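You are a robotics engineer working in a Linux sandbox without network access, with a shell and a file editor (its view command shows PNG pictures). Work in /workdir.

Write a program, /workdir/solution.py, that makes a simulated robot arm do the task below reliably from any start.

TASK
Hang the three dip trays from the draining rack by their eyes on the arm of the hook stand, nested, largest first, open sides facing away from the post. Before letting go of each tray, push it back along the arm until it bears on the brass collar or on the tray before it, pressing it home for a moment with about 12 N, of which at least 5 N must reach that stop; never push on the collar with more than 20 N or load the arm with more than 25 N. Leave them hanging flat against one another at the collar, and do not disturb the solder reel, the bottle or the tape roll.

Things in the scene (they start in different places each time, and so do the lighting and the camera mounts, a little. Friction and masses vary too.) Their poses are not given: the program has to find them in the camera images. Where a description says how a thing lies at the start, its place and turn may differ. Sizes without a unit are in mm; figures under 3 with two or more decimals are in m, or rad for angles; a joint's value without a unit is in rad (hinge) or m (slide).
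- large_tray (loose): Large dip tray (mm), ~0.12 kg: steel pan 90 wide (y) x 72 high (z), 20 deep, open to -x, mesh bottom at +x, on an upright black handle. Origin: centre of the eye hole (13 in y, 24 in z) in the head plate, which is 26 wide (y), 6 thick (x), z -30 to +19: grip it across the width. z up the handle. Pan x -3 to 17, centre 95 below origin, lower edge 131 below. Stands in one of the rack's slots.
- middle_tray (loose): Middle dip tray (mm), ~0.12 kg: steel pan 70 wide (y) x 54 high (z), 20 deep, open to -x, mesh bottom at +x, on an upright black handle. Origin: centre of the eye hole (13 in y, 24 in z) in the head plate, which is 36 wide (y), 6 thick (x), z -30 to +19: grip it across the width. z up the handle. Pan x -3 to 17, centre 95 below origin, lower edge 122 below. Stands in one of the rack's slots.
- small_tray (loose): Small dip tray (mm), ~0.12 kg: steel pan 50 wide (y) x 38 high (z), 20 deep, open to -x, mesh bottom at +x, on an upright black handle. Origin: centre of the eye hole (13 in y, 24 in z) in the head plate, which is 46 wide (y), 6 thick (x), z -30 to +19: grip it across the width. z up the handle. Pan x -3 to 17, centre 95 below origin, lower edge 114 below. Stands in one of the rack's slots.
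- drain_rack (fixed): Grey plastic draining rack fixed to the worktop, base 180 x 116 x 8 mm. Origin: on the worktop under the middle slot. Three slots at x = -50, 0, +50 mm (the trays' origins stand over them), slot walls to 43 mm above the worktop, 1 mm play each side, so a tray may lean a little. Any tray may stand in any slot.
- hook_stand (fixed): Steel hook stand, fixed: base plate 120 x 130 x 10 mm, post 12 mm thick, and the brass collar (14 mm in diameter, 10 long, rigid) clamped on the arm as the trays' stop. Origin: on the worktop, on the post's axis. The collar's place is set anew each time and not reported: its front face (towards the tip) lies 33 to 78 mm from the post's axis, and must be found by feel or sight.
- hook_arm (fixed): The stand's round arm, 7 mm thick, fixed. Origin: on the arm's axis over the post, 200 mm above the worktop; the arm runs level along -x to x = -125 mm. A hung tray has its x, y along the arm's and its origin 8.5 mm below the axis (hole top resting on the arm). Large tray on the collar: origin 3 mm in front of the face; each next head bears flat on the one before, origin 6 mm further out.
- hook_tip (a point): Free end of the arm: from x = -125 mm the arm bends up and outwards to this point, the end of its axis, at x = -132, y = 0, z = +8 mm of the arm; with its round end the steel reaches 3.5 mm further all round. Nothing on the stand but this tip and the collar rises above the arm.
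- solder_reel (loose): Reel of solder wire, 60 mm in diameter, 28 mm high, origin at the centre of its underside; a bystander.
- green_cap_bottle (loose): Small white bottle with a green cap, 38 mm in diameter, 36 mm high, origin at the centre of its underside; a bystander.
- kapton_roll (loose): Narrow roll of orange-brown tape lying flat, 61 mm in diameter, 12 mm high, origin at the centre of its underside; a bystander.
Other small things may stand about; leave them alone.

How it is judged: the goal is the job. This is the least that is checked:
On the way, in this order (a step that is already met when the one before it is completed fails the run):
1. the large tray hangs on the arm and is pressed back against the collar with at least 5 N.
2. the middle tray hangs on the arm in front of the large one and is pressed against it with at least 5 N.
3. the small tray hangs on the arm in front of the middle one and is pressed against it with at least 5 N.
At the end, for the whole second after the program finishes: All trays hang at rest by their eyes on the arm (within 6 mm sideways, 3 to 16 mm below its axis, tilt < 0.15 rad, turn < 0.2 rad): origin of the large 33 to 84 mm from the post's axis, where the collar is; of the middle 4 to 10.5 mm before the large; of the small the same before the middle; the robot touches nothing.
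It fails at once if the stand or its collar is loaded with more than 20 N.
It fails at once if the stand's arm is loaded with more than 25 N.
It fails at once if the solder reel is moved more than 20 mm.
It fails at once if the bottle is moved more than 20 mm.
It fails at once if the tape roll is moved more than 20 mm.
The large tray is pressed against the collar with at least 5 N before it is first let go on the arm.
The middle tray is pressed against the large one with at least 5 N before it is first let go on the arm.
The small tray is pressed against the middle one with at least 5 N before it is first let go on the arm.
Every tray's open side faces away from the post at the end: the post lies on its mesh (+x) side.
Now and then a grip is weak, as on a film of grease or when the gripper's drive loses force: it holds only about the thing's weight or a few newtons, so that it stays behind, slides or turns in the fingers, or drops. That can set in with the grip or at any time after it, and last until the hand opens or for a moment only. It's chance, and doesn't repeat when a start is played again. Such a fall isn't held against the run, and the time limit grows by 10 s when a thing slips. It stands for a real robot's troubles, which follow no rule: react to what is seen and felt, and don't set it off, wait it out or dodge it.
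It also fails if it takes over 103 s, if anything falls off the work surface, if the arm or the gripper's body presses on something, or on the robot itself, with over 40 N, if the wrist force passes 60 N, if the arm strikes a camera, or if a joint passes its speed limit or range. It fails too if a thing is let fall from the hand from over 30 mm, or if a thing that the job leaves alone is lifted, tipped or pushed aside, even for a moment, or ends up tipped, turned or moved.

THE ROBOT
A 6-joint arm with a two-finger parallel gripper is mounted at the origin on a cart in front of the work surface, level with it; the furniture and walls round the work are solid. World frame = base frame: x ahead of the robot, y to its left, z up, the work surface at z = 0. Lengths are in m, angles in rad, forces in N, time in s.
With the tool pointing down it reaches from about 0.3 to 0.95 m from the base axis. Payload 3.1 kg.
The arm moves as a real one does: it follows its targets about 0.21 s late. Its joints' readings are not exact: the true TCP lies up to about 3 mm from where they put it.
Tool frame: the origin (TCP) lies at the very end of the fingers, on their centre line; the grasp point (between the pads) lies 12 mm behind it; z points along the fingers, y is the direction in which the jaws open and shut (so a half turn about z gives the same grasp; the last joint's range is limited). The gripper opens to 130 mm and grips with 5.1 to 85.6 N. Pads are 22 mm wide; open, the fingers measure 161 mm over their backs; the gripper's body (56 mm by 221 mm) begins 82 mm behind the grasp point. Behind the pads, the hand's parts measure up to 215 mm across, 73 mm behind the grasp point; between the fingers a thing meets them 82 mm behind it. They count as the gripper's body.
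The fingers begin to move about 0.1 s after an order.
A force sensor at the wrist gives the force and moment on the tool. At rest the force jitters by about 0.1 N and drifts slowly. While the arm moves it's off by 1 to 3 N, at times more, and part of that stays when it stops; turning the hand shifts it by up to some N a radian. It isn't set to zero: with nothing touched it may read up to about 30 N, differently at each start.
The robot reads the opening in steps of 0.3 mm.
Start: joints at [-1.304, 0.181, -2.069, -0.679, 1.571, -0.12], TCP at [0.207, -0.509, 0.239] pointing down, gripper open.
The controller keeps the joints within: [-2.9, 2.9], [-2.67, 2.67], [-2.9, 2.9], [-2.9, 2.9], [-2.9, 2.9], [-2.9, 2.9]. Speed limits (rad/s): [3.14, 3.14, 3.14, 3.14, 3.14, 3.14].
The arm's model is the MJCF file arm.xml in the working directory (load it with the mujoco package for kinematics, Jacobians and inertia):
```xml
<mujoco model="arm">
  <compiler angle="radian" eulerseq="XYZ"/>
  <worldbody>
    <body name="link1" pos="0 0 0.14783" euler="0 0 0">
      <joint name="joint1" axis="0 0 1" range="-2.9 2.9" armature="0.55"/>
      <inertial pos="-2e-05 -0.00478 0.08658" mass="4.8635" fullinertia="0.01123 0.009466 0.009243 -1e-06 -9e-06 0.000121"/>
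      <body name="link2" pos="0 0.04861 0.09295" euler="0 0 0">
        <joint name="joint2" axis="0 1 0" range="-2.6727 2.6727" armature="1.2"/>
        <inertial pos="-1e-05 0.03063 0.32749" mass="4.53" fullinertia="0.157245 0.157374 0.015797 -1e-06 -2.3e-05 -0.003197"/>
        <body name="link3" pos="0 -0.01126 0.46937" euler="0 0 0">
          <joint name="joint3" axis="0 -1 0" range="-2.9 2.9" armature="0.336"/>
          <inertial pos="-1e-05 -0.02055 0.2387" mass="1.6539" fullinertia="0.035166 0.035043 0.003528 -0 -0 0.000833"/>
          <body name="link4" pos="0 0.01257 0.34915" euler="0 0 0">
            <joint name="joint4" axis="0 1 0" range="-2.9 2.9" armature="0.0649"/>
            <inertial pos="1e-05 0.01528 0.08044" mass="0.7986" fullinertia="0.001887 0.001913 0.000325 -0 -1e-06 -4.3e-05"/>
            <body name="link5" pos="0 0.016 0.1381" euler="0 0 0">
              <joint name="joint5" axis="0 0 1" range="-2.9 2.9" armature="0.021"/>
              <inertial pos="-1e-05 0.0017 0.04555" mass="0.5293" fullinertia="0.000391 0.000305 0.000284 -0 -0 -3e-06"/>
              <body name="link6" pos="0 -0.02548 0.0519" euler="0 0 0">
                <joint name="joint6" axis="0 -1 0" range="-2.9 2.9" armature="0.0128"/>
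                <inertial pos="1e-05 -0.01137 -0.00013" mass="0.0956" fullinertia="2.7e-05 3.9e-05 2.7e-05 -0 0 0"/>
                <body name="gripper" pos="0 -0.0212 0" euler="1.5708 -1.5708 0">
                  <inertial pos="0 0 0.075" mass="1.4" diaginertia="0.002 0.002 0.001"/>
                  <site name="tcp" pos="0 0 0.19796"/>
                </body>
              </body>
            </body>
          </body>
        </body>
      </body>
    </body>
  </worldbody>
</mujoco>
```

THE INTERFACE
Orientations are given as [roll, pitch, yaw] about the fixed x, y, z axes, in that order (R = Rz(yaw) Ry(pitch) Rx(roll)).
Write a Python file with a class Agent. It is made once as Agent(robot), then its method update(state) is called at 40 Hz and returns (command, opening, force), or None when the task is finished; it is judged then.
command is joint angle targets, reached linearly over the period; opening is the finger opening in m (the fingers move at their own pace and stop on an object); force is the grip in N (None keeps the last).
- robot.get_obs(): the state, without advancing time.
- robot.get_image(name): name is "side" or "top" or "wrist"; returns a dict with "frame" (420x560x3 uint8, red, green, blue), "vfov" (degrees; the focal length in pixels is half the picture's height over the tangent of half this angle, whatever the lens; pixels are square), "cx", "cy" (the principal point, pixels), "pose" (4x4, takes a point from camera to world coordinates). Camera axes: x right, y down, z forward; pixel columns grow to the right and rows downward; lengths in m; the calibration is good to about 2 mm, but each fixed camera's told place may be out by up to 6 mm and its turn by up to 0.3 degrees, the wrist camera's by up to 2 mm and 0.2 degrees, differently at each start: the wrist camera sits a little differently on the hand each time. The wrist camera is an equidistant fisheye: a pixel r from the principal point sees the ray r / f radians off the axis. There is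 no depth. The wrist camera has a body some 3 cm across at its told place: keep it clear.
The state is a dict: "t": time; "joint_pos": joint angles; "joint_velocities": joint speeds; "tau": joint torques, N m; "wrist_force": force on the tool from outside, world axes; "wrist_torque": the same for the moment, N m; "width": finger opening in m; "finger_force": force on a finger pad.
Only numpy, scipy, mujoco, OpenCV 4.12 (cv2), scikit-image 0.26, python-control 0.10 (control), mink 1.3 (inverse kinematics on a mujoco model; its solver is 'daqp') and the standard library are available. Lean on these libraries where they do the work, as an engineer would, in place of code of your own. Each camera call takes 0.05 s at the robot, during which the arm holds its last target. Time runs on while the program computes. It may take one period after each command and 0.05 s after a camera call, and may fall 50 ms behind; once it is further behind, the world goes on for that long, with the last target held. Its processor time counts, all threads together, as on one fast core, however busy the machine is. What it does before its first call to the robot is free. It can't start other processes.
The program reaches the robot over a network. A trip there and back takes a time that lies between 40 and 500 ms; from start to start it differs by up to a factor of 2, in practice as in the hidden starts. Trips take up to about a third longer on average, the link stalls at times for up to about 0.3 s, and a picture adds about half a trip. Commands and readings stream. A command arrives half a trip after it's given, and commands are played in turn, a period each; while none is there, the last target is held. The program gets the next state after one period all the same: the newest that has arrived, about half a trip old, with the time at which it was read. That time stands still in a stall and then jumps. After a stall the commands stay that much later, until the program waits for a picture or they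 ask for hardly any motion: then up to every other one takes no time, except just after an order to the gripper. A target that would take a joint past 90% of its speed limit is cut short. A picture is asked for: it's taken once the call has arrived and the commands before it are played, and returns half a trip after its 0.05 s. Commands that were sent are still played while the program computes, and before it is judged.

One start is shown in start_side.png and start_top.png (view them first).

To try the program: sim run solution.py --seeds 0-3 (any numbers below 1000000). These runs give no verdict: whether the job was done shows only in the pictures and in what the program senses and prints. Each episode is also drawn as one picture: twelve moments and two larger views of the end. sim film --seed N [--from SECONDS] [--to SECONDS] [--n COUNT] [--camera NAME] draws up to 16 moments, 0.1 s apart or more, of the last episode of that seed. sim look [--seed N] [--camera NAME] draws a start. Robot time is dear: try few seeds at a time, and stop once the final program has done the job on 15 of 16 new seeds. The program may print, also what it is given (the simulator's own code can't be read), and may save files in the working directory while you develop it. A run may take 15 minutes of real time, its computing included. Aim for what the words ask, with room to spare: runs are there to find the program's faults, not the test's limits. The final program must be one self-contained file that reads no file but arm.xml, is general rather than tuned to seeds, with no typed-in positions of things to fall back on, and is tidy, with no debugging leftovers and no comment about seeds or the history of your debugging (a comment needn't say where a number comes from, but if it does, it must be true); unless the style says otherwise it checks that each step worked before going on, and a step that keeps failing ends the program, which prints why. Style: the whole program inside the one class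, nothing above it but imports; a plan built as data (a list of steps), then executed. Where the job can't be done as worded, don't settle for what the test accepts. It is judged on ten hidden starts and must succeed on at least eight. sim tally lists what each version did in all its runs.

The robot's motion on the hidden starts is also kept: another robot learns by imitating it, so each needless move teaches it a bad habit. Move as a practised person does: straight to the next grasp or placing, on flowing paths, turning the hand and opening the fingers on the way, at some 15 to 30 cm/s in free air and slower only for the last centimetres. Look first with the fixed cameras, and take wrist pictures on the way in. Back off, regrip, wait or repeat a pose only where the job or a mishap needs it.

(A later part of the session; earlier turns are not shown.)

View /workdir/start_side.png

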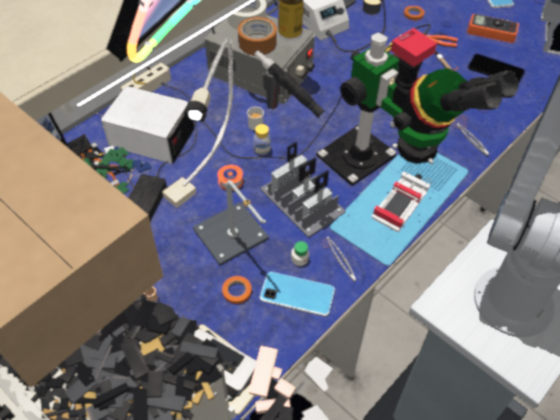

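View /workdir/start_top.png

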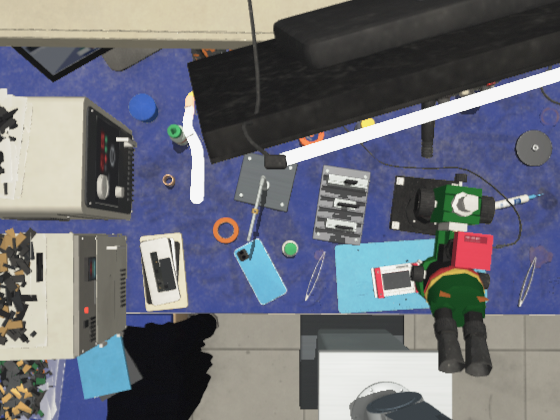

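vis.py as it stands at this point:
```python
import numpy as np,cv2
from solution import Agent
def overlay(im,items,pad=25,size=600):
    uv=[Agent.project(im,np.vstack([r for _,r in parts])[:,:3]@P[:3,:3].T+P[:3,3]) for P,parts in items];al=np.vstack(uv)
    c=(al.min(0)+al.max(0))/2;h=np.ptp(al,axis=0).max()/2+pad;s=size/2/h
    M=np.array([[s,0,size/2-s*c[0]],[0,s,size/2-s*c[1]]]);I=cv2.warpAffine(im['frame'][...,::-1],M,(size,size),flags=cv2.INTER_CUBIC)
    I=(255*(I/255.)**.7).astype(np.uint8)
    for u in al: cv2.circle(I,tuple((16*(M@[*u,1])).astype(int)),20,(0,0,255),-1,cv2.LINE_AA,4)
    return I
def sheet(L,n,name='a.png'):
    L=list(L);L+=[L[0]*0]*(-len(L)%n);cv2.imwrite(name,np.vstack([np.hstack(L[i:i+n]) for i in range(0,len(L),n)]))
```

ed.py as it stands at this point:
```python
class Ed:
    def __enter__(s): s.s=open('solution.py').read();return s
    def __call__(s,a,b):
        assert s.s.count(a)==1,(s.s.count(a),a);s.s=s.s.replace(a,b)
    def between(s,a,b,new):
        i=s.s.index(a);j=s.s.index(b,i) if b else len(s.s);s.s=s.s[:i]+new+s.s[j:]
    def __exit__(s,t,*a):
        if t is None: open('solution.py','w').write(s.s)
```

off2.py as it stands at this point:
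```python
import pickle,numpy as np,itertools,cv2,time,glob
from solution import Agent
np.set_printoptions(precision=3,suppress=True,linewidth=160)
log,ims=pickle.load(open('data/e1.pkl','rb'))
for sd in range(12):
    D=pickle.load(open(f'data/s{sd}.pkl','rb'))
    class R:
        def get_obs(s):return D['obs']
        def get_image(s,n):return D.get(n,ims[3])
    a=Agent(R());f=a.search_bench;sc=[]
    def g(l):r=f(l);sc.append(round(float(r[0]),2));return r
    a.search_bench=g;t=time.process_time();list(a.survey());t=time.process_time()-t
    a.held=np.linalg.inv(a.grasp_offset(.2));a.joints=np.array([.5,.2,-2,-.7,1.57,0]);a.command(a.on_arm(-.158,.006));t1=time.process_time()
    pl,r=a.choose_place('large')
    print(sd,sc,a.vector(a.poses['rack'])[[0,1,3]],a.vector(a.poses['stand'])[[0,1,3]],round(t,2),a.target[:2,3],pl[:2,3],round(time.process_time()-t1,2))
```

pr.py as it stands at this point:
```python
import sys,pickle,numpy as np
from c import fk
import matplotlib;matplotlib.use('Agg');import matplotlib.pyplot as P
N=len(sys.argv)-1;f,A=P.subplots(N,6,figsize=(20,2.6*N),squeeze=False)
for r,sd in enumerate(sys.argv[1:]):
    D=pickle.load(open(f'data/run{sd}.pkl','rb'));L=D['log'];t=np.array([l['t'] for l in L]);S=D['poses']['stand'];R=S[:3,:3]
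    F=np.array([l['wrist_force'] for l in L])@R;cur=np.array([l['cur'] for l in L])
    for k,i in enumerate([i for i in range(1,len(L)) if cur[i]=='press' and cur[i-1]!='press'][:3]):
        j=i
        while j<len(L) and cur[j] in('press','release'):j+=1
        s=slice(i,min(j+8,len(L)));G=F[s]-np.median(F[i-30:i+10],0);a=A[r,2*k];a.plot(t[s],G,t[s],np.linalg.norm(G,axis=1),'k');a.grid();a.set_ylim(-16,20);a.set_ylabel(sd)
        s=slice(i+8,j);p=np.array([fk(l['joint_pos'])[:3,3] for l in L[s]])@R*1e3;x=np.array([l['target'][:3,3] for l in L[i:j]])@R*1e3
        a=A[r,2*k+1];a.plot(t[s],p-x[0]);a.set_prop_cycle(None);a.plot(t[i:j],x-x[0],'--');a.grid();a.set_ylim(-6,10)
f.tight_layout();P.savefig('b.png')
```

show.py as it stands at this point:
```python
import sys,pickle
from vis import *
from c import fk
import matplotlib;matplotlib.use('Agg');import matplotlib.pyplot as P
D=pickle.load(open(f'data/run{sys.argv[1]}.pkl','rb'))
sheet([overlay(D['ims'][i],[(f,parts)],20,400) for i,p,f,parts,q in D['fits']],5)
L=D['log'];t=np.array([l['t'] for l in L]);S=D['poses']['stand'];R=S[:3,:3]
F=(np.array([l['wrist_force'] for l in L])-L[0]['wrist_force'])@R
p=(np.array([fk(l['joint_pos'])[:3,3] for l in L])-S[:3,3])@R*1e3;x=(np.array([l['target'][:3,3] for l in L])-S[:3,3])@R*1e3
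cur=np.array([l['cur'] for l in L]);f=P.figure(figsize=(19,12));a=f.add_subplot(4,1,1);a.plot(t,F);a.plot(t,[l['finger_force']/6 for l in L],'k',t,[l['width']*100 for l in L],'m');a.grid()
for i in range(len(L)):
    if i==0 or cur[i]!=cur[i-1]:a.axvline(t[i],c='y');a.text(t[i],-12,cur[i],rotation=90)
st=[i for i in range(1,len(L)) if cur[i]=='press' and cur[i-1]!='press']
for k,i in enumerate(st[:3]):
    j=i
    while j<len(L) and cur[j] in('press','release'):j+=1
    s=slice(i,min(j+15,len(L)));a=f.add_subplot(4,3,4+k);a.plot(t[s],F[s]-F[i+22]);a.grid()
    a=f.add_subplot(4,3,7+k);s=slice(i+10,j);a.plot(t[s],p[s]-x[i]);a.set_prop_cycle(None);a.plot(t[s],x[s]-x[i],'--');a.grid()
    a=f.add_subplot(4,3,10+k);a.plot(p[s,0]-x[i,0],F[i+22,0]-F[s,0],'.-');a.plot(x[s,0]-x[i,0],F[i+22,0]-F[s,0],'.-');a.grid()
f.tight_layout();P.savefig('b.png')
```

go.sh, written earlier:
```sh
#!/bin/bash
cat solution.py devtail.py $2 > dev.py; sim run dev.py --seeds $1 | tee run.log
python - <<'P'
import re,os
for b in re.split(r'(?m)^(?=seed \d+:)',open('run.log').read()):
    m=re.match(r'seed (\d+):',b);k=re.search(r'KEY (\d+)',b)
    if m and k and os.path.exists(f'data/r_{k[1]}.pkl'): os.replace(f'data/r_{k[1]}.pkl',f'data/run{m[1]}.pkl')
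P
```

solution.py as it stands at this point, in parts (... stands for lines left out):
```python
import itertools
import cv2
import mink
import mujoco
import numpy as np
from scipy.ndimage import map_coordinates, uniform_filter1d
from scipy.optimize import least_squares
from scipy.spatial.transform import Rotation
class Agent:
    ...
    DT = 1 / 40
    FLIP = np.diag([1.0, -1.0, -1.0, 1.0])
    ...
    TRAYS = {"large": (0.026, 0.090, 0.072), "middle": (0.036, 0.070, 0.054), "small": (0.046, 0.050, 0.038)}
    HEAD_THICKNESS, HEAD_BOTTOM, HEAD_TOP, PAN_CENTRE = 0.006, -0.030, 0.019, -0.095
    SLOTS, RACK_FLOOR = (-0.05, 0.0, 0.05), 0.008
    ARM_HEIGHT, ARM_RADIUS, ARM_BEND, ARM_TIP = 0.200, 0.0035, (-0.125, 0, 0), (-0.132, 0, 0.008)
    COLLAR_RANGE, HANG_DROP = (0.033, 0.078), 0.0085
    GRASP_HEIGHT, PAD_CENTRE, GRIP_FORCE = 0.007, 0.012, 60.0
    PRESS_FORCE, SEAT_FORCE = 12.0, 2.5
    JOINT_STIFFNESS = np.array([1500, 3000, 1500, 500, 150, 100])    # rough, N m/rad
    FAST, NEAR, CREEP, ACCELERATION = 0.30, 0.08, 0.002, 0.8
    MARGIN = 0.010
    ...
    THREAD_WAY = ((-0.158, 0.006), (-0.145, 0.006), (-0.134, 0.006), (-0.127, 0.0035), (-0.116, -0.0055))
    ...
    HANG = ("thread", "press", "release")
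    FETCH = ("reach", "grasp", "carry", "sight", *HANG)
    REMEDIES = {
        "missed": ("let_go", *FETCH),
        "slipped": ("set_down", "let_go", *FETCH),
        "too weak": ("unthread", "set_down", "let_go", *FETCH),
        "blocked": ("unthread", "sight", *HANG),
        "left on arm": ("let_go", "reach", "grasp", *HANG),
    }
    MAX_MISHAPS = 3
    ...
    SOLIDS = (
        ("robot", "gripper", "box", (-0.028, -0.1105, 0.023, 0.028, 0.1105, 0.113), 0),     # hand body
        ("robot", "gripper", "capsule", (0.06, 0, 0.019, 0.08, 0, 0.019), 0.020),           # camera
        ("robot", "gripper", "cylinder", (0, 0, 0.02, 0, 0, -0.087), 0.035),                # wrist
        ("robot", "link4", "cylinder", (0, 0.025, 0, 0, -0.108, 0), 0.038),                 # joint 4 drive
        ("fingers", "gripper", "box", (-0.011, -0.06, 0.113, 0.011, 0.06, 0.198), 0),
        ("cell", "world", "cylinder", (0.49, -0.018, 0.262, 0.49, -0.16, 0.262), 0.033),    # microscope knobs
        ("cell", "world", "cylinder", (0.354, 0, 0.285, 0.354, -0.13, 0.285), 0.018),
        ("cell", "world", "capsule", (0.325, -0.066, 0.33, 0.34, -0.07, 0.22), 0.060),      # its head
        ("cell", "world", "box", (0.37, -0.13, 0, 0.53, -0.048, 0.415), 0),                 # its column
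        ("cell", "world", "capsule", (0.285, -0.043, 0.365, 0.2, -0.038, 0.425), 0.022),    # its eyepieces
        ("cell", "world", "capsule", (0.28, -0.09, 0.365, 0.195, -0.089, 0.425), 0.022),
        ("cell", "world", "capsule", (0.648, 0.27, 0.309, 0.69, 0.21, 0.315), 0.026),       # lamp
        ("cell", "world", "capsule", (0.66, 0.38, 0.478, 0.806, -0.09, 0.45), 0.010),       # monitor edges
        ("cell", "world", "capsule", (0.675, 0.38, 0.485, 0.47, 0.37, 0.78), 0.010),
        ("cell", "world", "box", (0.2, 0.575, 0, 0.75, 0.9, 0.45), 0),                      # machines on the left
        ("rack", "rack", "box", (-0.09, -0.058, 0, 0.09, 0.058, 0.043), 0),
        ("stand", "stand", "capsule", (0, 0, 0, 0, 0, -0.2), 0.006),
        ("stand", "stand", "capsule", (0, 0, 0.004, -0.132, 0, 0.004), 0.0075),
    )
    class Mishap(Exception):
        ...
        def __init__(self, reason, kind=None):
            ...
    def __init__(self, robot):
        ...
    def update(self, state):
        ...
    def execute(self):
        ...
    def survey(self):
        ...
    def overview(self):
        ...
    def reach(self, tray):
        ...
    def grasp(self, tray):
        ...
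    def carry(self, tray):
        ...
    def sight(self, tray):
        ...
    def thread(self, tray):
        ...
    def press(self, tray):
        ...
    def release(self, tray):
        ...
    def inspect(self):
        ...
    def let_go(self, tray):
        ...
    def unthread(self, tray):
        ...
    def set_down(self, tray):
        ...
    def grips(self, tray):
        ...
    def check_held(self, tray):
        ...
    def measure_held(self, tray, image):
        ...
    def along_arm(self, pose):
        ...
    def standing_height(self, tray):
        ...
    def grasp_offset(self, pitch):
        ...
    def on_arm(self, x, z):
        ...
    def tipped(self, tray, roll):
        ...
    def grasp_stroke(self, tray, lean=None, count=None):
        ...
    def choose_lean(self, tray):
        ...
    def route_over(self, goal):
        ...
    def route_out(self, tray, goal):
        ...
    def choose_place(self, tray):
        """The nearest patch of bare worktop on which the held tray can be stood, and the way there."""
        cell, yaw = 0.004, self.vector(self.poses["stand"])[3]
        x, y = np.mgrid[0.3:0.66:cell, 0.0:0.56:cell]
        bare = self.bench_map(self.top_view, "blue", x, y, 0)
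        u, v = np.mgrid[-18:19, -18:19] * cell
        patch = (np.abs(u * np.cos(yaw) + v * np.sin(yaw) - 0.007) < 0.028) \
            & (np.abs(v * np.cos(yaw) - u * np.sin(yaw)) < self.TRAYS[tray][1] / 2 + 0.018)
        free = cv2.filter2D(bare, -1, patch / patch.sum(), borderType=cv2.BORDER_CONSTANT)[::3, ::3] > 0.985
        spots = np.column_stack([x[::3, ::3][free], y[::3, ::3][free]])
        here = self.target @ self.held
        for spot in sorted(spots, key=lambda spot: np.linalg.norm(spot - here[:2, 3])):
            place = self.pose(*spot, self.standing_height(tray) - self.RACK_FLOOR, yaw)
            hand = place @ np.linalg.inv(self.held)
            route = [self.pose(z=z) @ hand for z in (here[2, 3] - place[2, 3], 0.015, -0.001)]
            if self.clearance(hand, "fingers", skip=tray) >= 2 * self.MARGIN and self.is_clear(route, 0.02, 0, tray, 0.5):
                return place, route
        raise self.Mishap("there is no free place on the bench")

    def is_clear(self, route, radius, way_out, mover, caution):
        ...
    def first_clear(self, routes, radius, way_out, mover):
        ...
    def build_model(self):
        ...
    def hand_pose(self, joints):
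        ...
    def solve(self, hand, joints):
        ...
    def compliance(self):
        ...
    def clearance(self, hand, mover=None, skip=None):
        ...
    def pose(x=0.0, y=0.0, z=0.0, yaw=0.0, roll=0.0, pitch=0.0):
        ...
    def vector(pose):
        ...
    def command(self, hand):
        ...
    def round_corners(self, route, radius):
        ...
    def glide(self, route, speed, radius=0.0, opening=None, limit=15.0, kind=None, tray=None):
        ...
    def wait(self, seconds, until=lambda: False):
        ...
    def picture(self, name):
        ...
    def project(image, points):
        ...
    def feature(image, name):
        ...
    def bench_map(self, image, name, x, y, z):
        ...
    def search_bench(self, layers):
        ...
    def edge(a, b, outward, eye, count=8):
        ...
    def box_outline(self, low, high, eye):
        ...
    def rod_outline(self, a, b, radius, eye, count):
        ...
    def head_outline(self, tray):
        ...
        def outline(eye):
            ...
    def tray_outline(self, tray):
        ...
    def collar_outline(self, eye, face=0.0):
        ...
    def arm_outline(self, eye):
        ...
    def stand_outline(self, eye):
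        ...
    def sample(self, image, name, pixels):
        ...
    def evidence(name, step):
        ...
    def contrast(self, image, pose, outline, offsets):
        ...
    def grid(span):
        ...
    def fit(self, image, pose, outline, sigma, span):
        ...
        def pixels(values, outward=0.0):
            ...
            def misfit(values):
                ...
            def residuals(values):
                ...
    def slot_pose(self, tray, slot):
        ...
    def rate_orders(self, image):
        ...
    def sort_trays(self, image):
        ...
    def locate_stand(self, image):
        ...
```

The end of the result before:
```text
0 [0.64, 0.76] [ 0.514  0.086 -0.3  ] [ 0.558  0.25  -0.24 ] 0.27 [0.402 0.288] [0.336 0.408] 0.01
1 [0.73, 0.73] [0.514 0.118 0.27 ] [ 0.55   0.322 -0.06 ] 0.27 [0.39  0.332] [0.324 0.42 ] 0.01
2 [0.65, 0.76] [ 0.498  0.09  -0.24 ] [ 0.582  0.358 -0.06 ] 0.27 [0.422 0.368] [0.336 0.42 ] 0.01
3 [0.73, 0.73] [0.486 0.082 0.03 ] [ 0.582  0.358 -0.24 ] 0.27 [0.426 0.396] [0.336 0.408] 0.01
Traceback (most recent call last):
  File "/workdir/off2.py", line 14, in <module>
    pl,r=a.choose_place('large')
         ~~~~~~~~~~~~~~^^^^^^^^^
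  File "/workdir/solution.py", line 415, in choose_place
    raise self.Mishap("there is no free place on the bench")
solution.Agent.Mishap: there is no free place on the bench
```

```bash
cd /workdir; python - <<'E'
import pickle,numpy as np,cv2
from vis import *
out=[]
for sd in (0,1,2,4,7,8):
    D=pickle.load(open(f'data/s{sd}.pkl','rb'));im=dict(D['top'],fisheye=False);a=Agent.__new__(Agent)
    x,y=np.mgrid[0.25:0.7:.002,0:0.6:.002];m=a.bench_map(im,'blue',x,y,0)
    I=cv2.remap(im['frame'],a.project(im,np.dstack([x,y,0*x])).astype(np.float32),None,1)[...,::-1].copy();I[m<.9,2]=255
    out.append(cv2.resize(I[::-1,::-1],None,fx=2,fy=2))
sheet(out,3)
E
```

View /workdir/a.png

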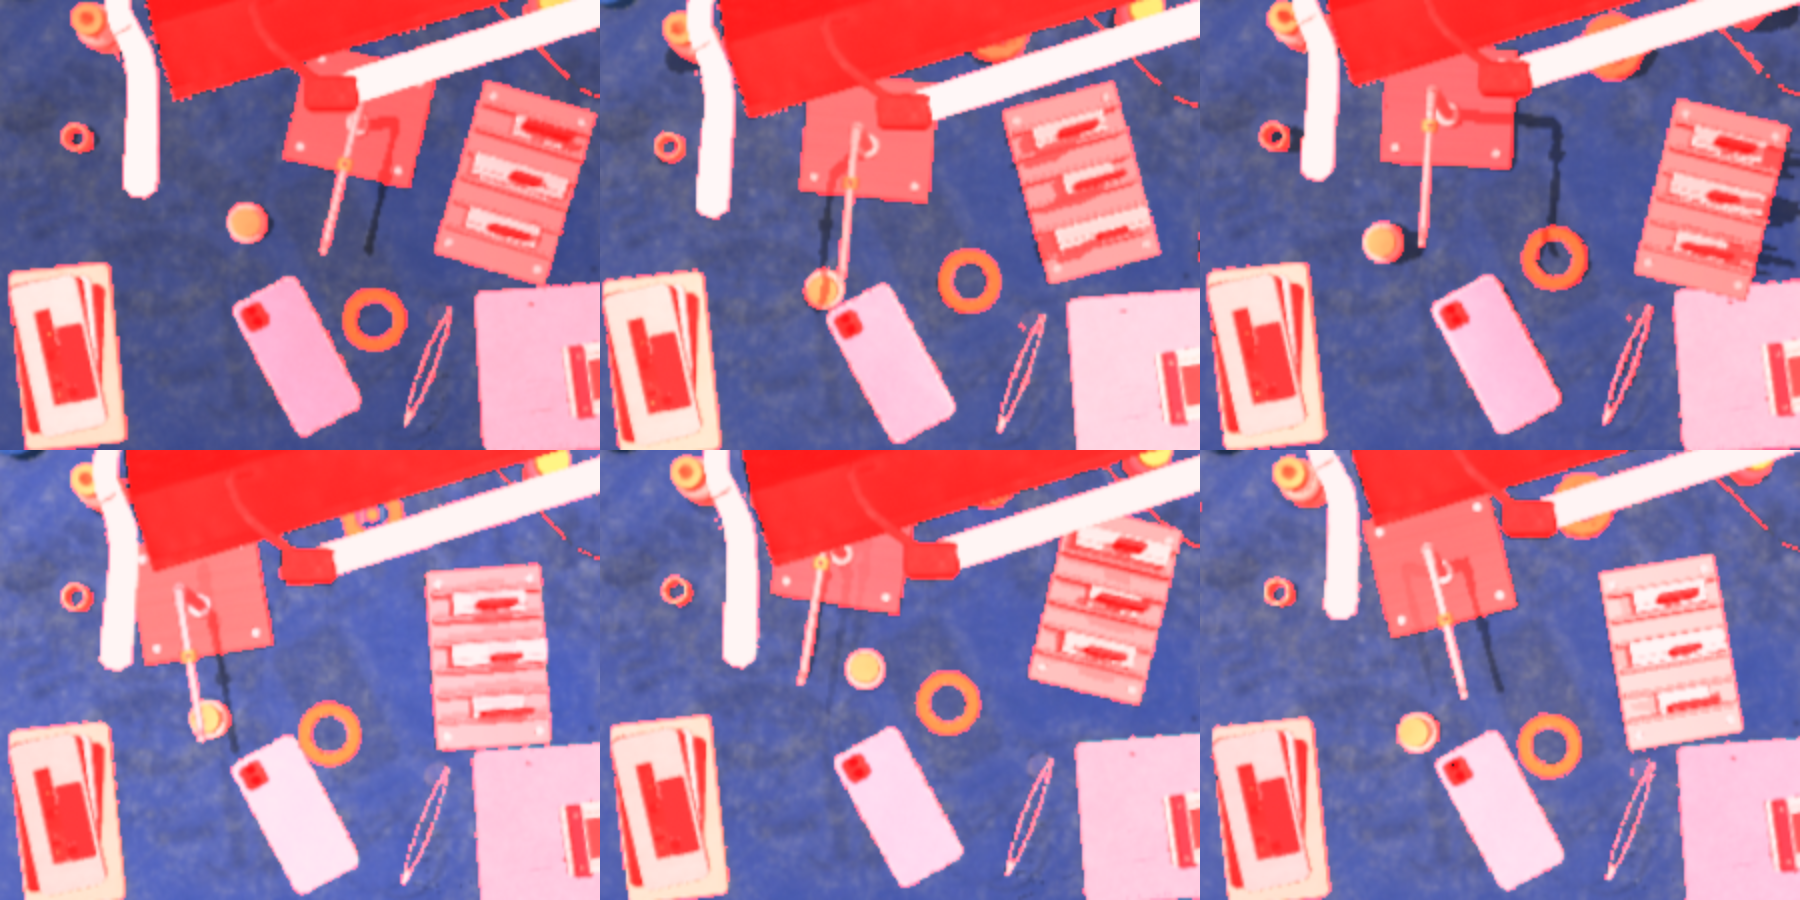

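```bash
cd /workdir; python - <<'E'
from ed import Ed
with Ed() as rep:
    rep.between('        cell, yaw = 0.004','            hand = place @','''        cell, here = 0.004, self.vector(self.target @ self.held)
        x, y = np.mgrid[0.28:0.66:cell, 0.0:0.56:cell]
        u, v = np.mgrid[-18:19, -18:19] * cell
        bare, spots = self.bench_map(self.top_view, "blue", x, y, 0), []
        for yaw in np.arange(-0.4, 1.7, 0.2):
            along, across = u * np.cos(yaw) + v * np.sin(yaw), v * np.cos(yaw) - u * np.sin(yaw)
            patch = (np.abs(along - 0.007) < 0.028) & (np.abs(across) < self.TRAYS[tray][1] / 2 + 0.018)
            free = cv2.filter2D(bare, -1, patch / patch.sum(), borderType=cv2.BORDER_CONSTANT)[::3, ::3] > 0.99
            spots += [(*spot, yaw) for spot in zip(x[::3, ::3][free], y[::3, ::3][free])]
        spots.sort(key=lambda spot: np.linalg.norm((spot - here[[0, 1, 3]]) * (1, 1, 0.08)))
        for spot_x, spot_y, yaw in spots[:150]:
            place = self.pose(spot_x, spot_y, self.standing_height(tray) - self.RACK_FLOOR, yaw)
''')
    rep('(here[2, 3] - place[2, 3], 0.015, -0.001)','(here[2] - place[2, 3], 0.015, -0.001)')
E
sed -i 's/pl\[:2,3\]/a.vector(pl)[[0,1,3]]/' off2.py; python off2.py; ./go.sh 7-8 | grep -v -e cpu -e 'release' -e thread; python pr.py 7 8
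```

View /workdir/b.png

```text
0 [0.64, 0.76] [ 0.514  0.086 -0.3  ] [ 0.558  0.25  -0.24 ] 0.3 [0.402 0.288] [ 0.412  0.42  -0.4  ] 0.02
1 [0.73, 0.73] [0.514 0.118 0.27 ] [ 0.55   0.322 -0.06 ] 0.3 [0.39  0.332] [ 0.34  0.42 -0.4 ] 0.02
2 [0.65, 0.76] [ 0.498  0.09  -0.24 ] [ 0.582  0.358 -0.06 ] 0.3 [0.422 0.368] [ 0.352  0.42  -0.4  ] 0.03
3 [0.73, 0.73] [0.486 0.082 0.03 ] [ 0.582  0.358 -0.24 ] 0.3 [0.426 0.396] [ 0.34   0.408 -0.2  ] 0.03
4 [0.77, 0.75] [0.494 0.114 0.09 ] [0.542 0.398 0.18 ] 0.3 [0.384 0.369] [0.316 0.408 0.2  ] 0.02
5 [0.79, 0.69] [ 0.522  0.122 -0.12 ] [0.594 0.354 0.09 ] 0.3 [0.434 0.34 ] [ 0.412  0.42  -0.4  ] 0.05
6 [0.72, 0.76] [ 0.514  0.158 -0.09 ] [0.582 0.358 0.09 ] 0.29 [0.422 0.344] [ 0.34   0.408 -0.4  ] 0.02
7 [0.63, 0.7] [ 0.542  0.098 -0.24 ] [ 0.59   0.358 -0.18 ] 0.29 [0.432 0.387] [ 0.352  0.42  -0.4  ] 0.04
8 [0.74, 0.65] [0.494 0.126 0.18 ] [0.57 0.35 0.3 ] 0.29 [0.417 0.303] [0.424 0.42  1.2  ] 0.06
9 [0.62, 0.71] [0.514 0.174 0.18 ] [ 0.546  0.406 -0.06 ] 0.3 [0.386 0.416] [0.484 0.288 1.2  ] 0.05
10 [0.6, 0.68] [0.338 0.538 0.06 ] [0.554 0.386 0.24 ] 0.3 [0.398 0.348] [ 0.34  0.42 -0.  ] 0.02
11 [0.62, 0.61] [ 0.49   0.114 -0.27 ] [ 0.622  0.382 -0.21 ] 0.29 [0.465 0.415] [ 0.424  0.444 -0.4  ] 0.04
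seed 7: ran (32.87 s, 0.74 s of it while the program computed)
  peaks (forces smoothed over 0.04 s; joint_speed as a share of its limit): {'wrist_N': 11.59, 'joint_speed': 0.25}
  printed:
    0.0 survey 
    KEY 1428026635
    1.1 overview 
         fit q=1.00 d(mm) [2.9 4.9 0. ] [-0.  0.  0.] 16ms
         fit q=1.00 d(mm) [2.7 3.5 0. ] [-0.  0.  0.] 14ms
         fit q=1.00 d(mm) [ 2.7 -1.7  0. ] [-0.  0.  0.] 10ms
         fit q=0.79 d(mm) [ 4.3 -1.7 -5. ] [-0.009  0.     0.   ] 72ms
         fit q=0.96 d(mm) [20.7  0.2  0. ] [-0.  0.  0.] 14ms
    4.6 reach large 
         fit q=1.00 d(mm) [1.2 1.1 0. ] [-0.003  0.     0.001] 16ms
    6.4 grasp large [0.1  0.06]
    8.2 carry large 
    11.0 sight large 
         fit q=0.87 d(mm) [-0.3  0.3  1.9] [ 0.     0.    -0.006] 29ms
         fit q=0.97 d(mm) [-0.3 -3.9  0. ] [0.01 0.   0.  ] 21ms
    13.7 press large -0.0378
    18.6 reach middle 
         fit q=1.00 d(mm) [1.4 0.4 0. ] [-0.006  0.     0.007] 20ms
    20.3 grasp middle [0.3  0.06]
    22.2 carry middle 
    24.0 sight middle 
         fit q=0.89 d(mm) [-0.5  0.   1.2] [ 0.     0.    -0.013] 23ms
    26.6 press middle -0.0439
    31.4 reach small 
    reach small: there is no clear route
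    Stopping: this cannot be put right.
seed 8: ran (58.25 s, 0.57 s of it while the program computed)
  peaks (forces smoothed over 0.04 s; joint_speed as a share of its limit): {'wrist_N': 13.66, 'joint_speed': 0.26}
  printed:
    0.0 survey 
    KEY 4226252509
    0.9 overview 
         fit q=1.00 d(mm) [2.9 4.4 0. ] [0. 0. 0.] 12ms
         fit q=1.00 d(mm) [2.8 0.6 0. ] [0. 0. 0.] 12ms
         fit q=1.00 d(mm) [2.6 4.9 0. ] [0. 0. 0.] 8ms
         fit q=0.76 d(mm) [ 9.3  4.1 -4.7] [-0.067  0.     0.   ] 60ms
         fit q=1.00 d(mm) [-14.3   0.1   0. ] [-0.  0.  0.] 12ms
    4.5 reach large 
         fit q=0.98 d(mm) [1.2 0.2 0. ] [-0.011  0.     0.001] 16ms
    6.2 grasp large [0.2 0. ]
    7.8 carry large 
    9.4 sight large 
         fit q=0.83 d(mm) [-0.3  0.  -0.1] [0.    0.    0.001] 20ms
         fit q=0.89 d(mm) [-1.8 -2.   0. ] [0.004 0.    0.   ] 16ms
    11.5 press large -0.0728
    16.9 reach middle 
         fit q=0.98 d(mm) [1.2 0.7 0. ] [-0.009  0.     0.002] 16ms
    18.4 grasp middle [0.1 0. ]
    20.2 carry middle 
    21.8 sight middle 
         fit q=0.84 d(mm) [ 0.1  0.  -0.4] [-0.     0.    -0.008] 23ms
    24.0 press middle -0.0789
    press middle: the fingers slide past the head
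         fit q=0.37 d(mm) [-0.  -2.   4.7] [ 0.     0.    -0.026] 22ms
         fit q=0.49 d(mm) [-5.7  0.1 -0.5] [0.    0.    0.007] 124ms
    31.2 set_down middle 
         fit q=0.84 d(mm) [ 0.  -0.1  1.5] [-0.     0.     0.004] 20ms
    33.9 reach middle 
         fit q=1.00 d(mm) [-0.7  1.1  0. ] [-0.009  0.     0.003] 19ms
    34.5 grasp middle [0. 0.]
    36.2 carry middle 
    37.5 sight middle 
         fit q=0.84 d(mm) [ 0.   0.  -0.3] [-0.  0. -0.] 20ms
    39.5 press middle -0.0789
    43.6 reach small 
         fit q=0.98 d(mm) [ 1.5 -0.5  0. ] [-0.013  0.    -0.002] 16ms
    45.2 grasp small [0.4 0. ]
    46.8 carry small 
    48.4 sight small 
         fit q=0.76 d(mm) [ 0.2 -0.1  0.3] [0.    0.    0.004] 20ms
    50.4 press small -0.085
    55.7 inspect 
         fit q=0.74 d(mm) [ 0.8 -0.2 -0. ] [-0.011  0.    -0.027] 19ms
    All three trays hang at the collar.
seed 7 drawn, picture: /workdir/pics/film_33_7.png
seed 8 drawn, picture: /workdir/pics/film_33_8.png
2 run
```

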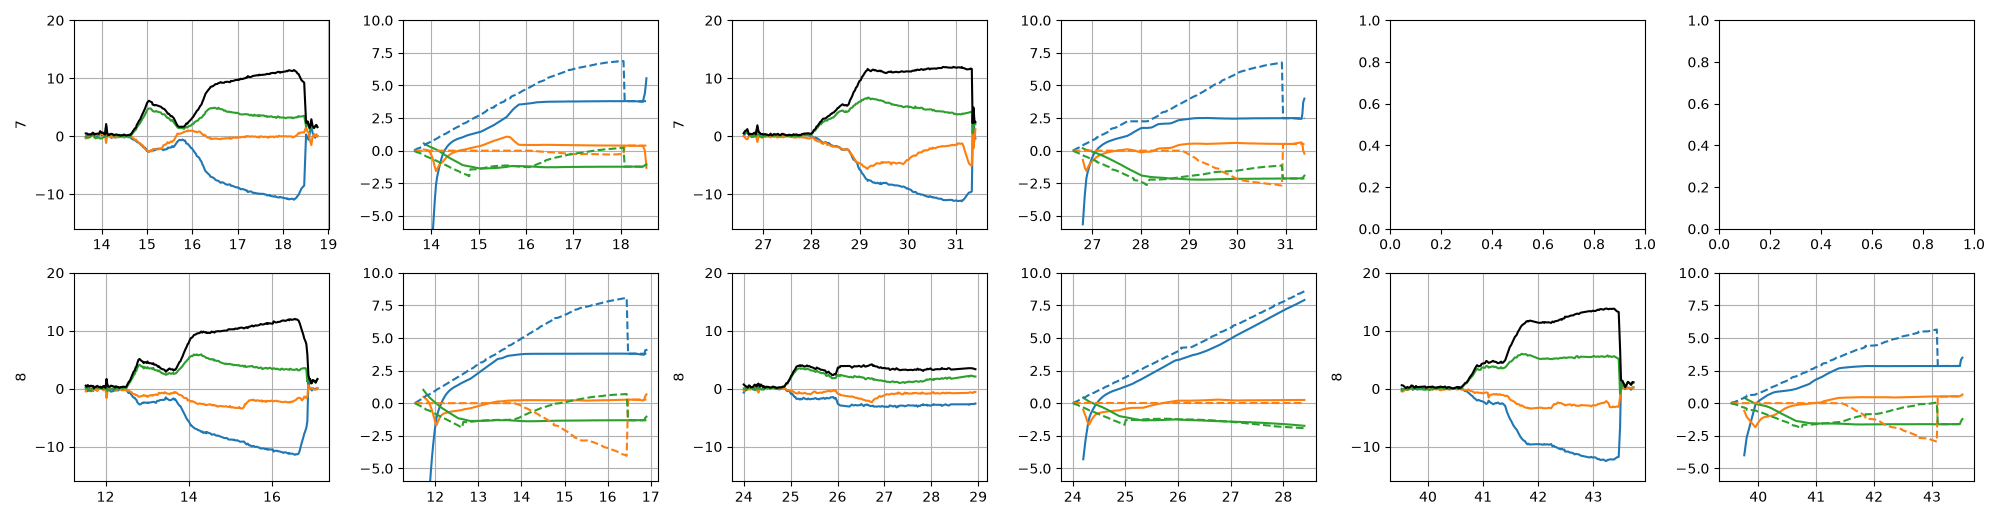

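```bash
cd /workdir; python - <<'E'
import pickle,numpy as np,mujoco
from solution import Agent
np.set_printoptions(precision=3,suppress=True,linewidth=160)
D=pickle.load(open('data/run7.pkl','rb'));l=D['log'][-1]
class R:
    def get_obs(s):return l
a=Agent(R());a.poses=D['poses'];a.target=l['target'];a.stop_x=-.05
a.lean['small']=a.choose_lean('small');print(a.lean)
path,_=a.round_corners([a.pose(z=.035)@a.target,a.pose(z=.045)@a.grasp_stroke('small')[0][0]],.06)
for v in path[::4]:
    c=a.clearance(a.pose(*v),'fingers')
    print(v,round(c,4),sorted((round(mujoco.mj_geomDistance(a.model,a.config.data,x,y,.03,None),4),a.model.geom(x).name,a.model.geom(y).name) for m in('robot','fingers') for o in('cell','rack','stand','middle','small','large') for x in a.groups[m] for y in a.groups[o])[:3])
E
python show.py 8
```

View /workdir/a.png

View /workdir/b.png

```text
{'small': (np.float64(0.2), np.float64(0.09))}
[ 0.546  0.361  0.185 -0.174  0.005  0.319] -0.0166 [(-0.0166, '4', '20'), (-0.0127, '4', '18'), (-0.0026, '4', '17')]
[ 0.546  0.361  0.188 -0.174  0.005  0.319] -0.0166 [(-0.0166, '4', '20'), (-0.0118, '4', '18'), (-0.0035, '4', '17')]
[ 0.546  0.361  0.191 -0.174  0.005  0.319] -0.0166 [(-0.0166, '4', '20'), (-0.0109, '4', '18'), (-0.0044, '4', '17')]
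[ 0.546  0.361  0.194 -0.174  0.005  0.319] -0.0158 [(-0.0158, '4', '20'), (-0.01, '4', '18'), (-0.0053, '4', '17')]
[ 0.546  0.361  0.197 -0.174  0.005  0.319] -0.0143 [(-0.0143, '4', '20'), (-0.0091, '4', '18'), (-0.0062, '4', '17')]
[ 0.546  0.361  0.199 -0.174  0.005  0.319] -0.0115 [(-0.0115, '4', '20'), (-0.0082, '4', '18'), (-0.0071, '4', '17')]
[ 0.546  0.361  0.202 -0.174  0.005  0.319] -0.0088 [(-0.0088, '4', '20'), (-0.0072, '4', '18'), (-0.0058, '4', '17')]
[ 0.546  0.359  0.207 -0.175  0.004  0.318] -0.0075 [(-0.0075, '4', '17'), (-0.0059, '4', '18'), (-0.004, '4', '20')]
[ 0.546  0.354  0.211 -0.176  0.003  0.316] -0.0044 [(-0.0044, '4', '17'), (-0.0039, '2', '12'), (-0.0033, '4', '18')]
[ 0.546  0.346  0.212 -0.178 -0.     0.313] -0.0028 [(-0.0028, '4', '17'), (-0.0019, '2', '12'), (-0.0017, '4', '18')]
[ 0.545  0.335  0.212 -0.181 -0.004  0.307] -0.0031 [(-0.0031, '4', '17'), (-0.0015, '4', '18'), (0.0012, '4', '20')]
[ 0.544  0.32   0.21  -0.185 -0.01   0.301] -0.0052 [(-0.0052, '4', '17'), (-0.003, '4', '18'), (-0.0004, '4', '20')]
[ 0.543  0.302  0.206 -0.189 -0.016  0.293] -0.008 [(-0.008, '4', '17'), (-0.0062, '4', '18'), (-0.0034, '4', '20')]
[ 0.542  0.268  0.198 -0.198 -0.028  0.277] -0.0087 [(-0.0087, '1', '11'), (0.0, '4', '20'), (0.0155, '0', '11')]
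[ 0.54   0.235  0.191 -0.206 -0.041  0.262] -0.0108 [(-0.0108, '1', '11'), (0.0099, '0', '11'), (0.03, '0', '10')]
[ 0.538  0.201  0.183 -0.215 -0.053  0.246] 0.0009 [(0.0009, '1', '11'), (0.0037, '0', '11'), (0.03, '0', '10')]
[ 0.537  0.167  0.175 -0.223 -0.065  0.231] -0.0023 [(-0.0023, '0', '11'), (0.025, '1', '11'), (0.03, '0', '10')]
[ 0.535  0.133  0.167 -0.232 -0.078  0.215] 0.0122 [(0.0122, '0', '11'), (0.0251, '4', '22'), (0.03, '0', '10')]
[ 0.533  0.099  0.159 -0.24  -0.09   0.2  ] 0.0137 [(0.0137, '0', '5'), (0.0155, '4', '22'), (0.0171, '3', '8')]
```

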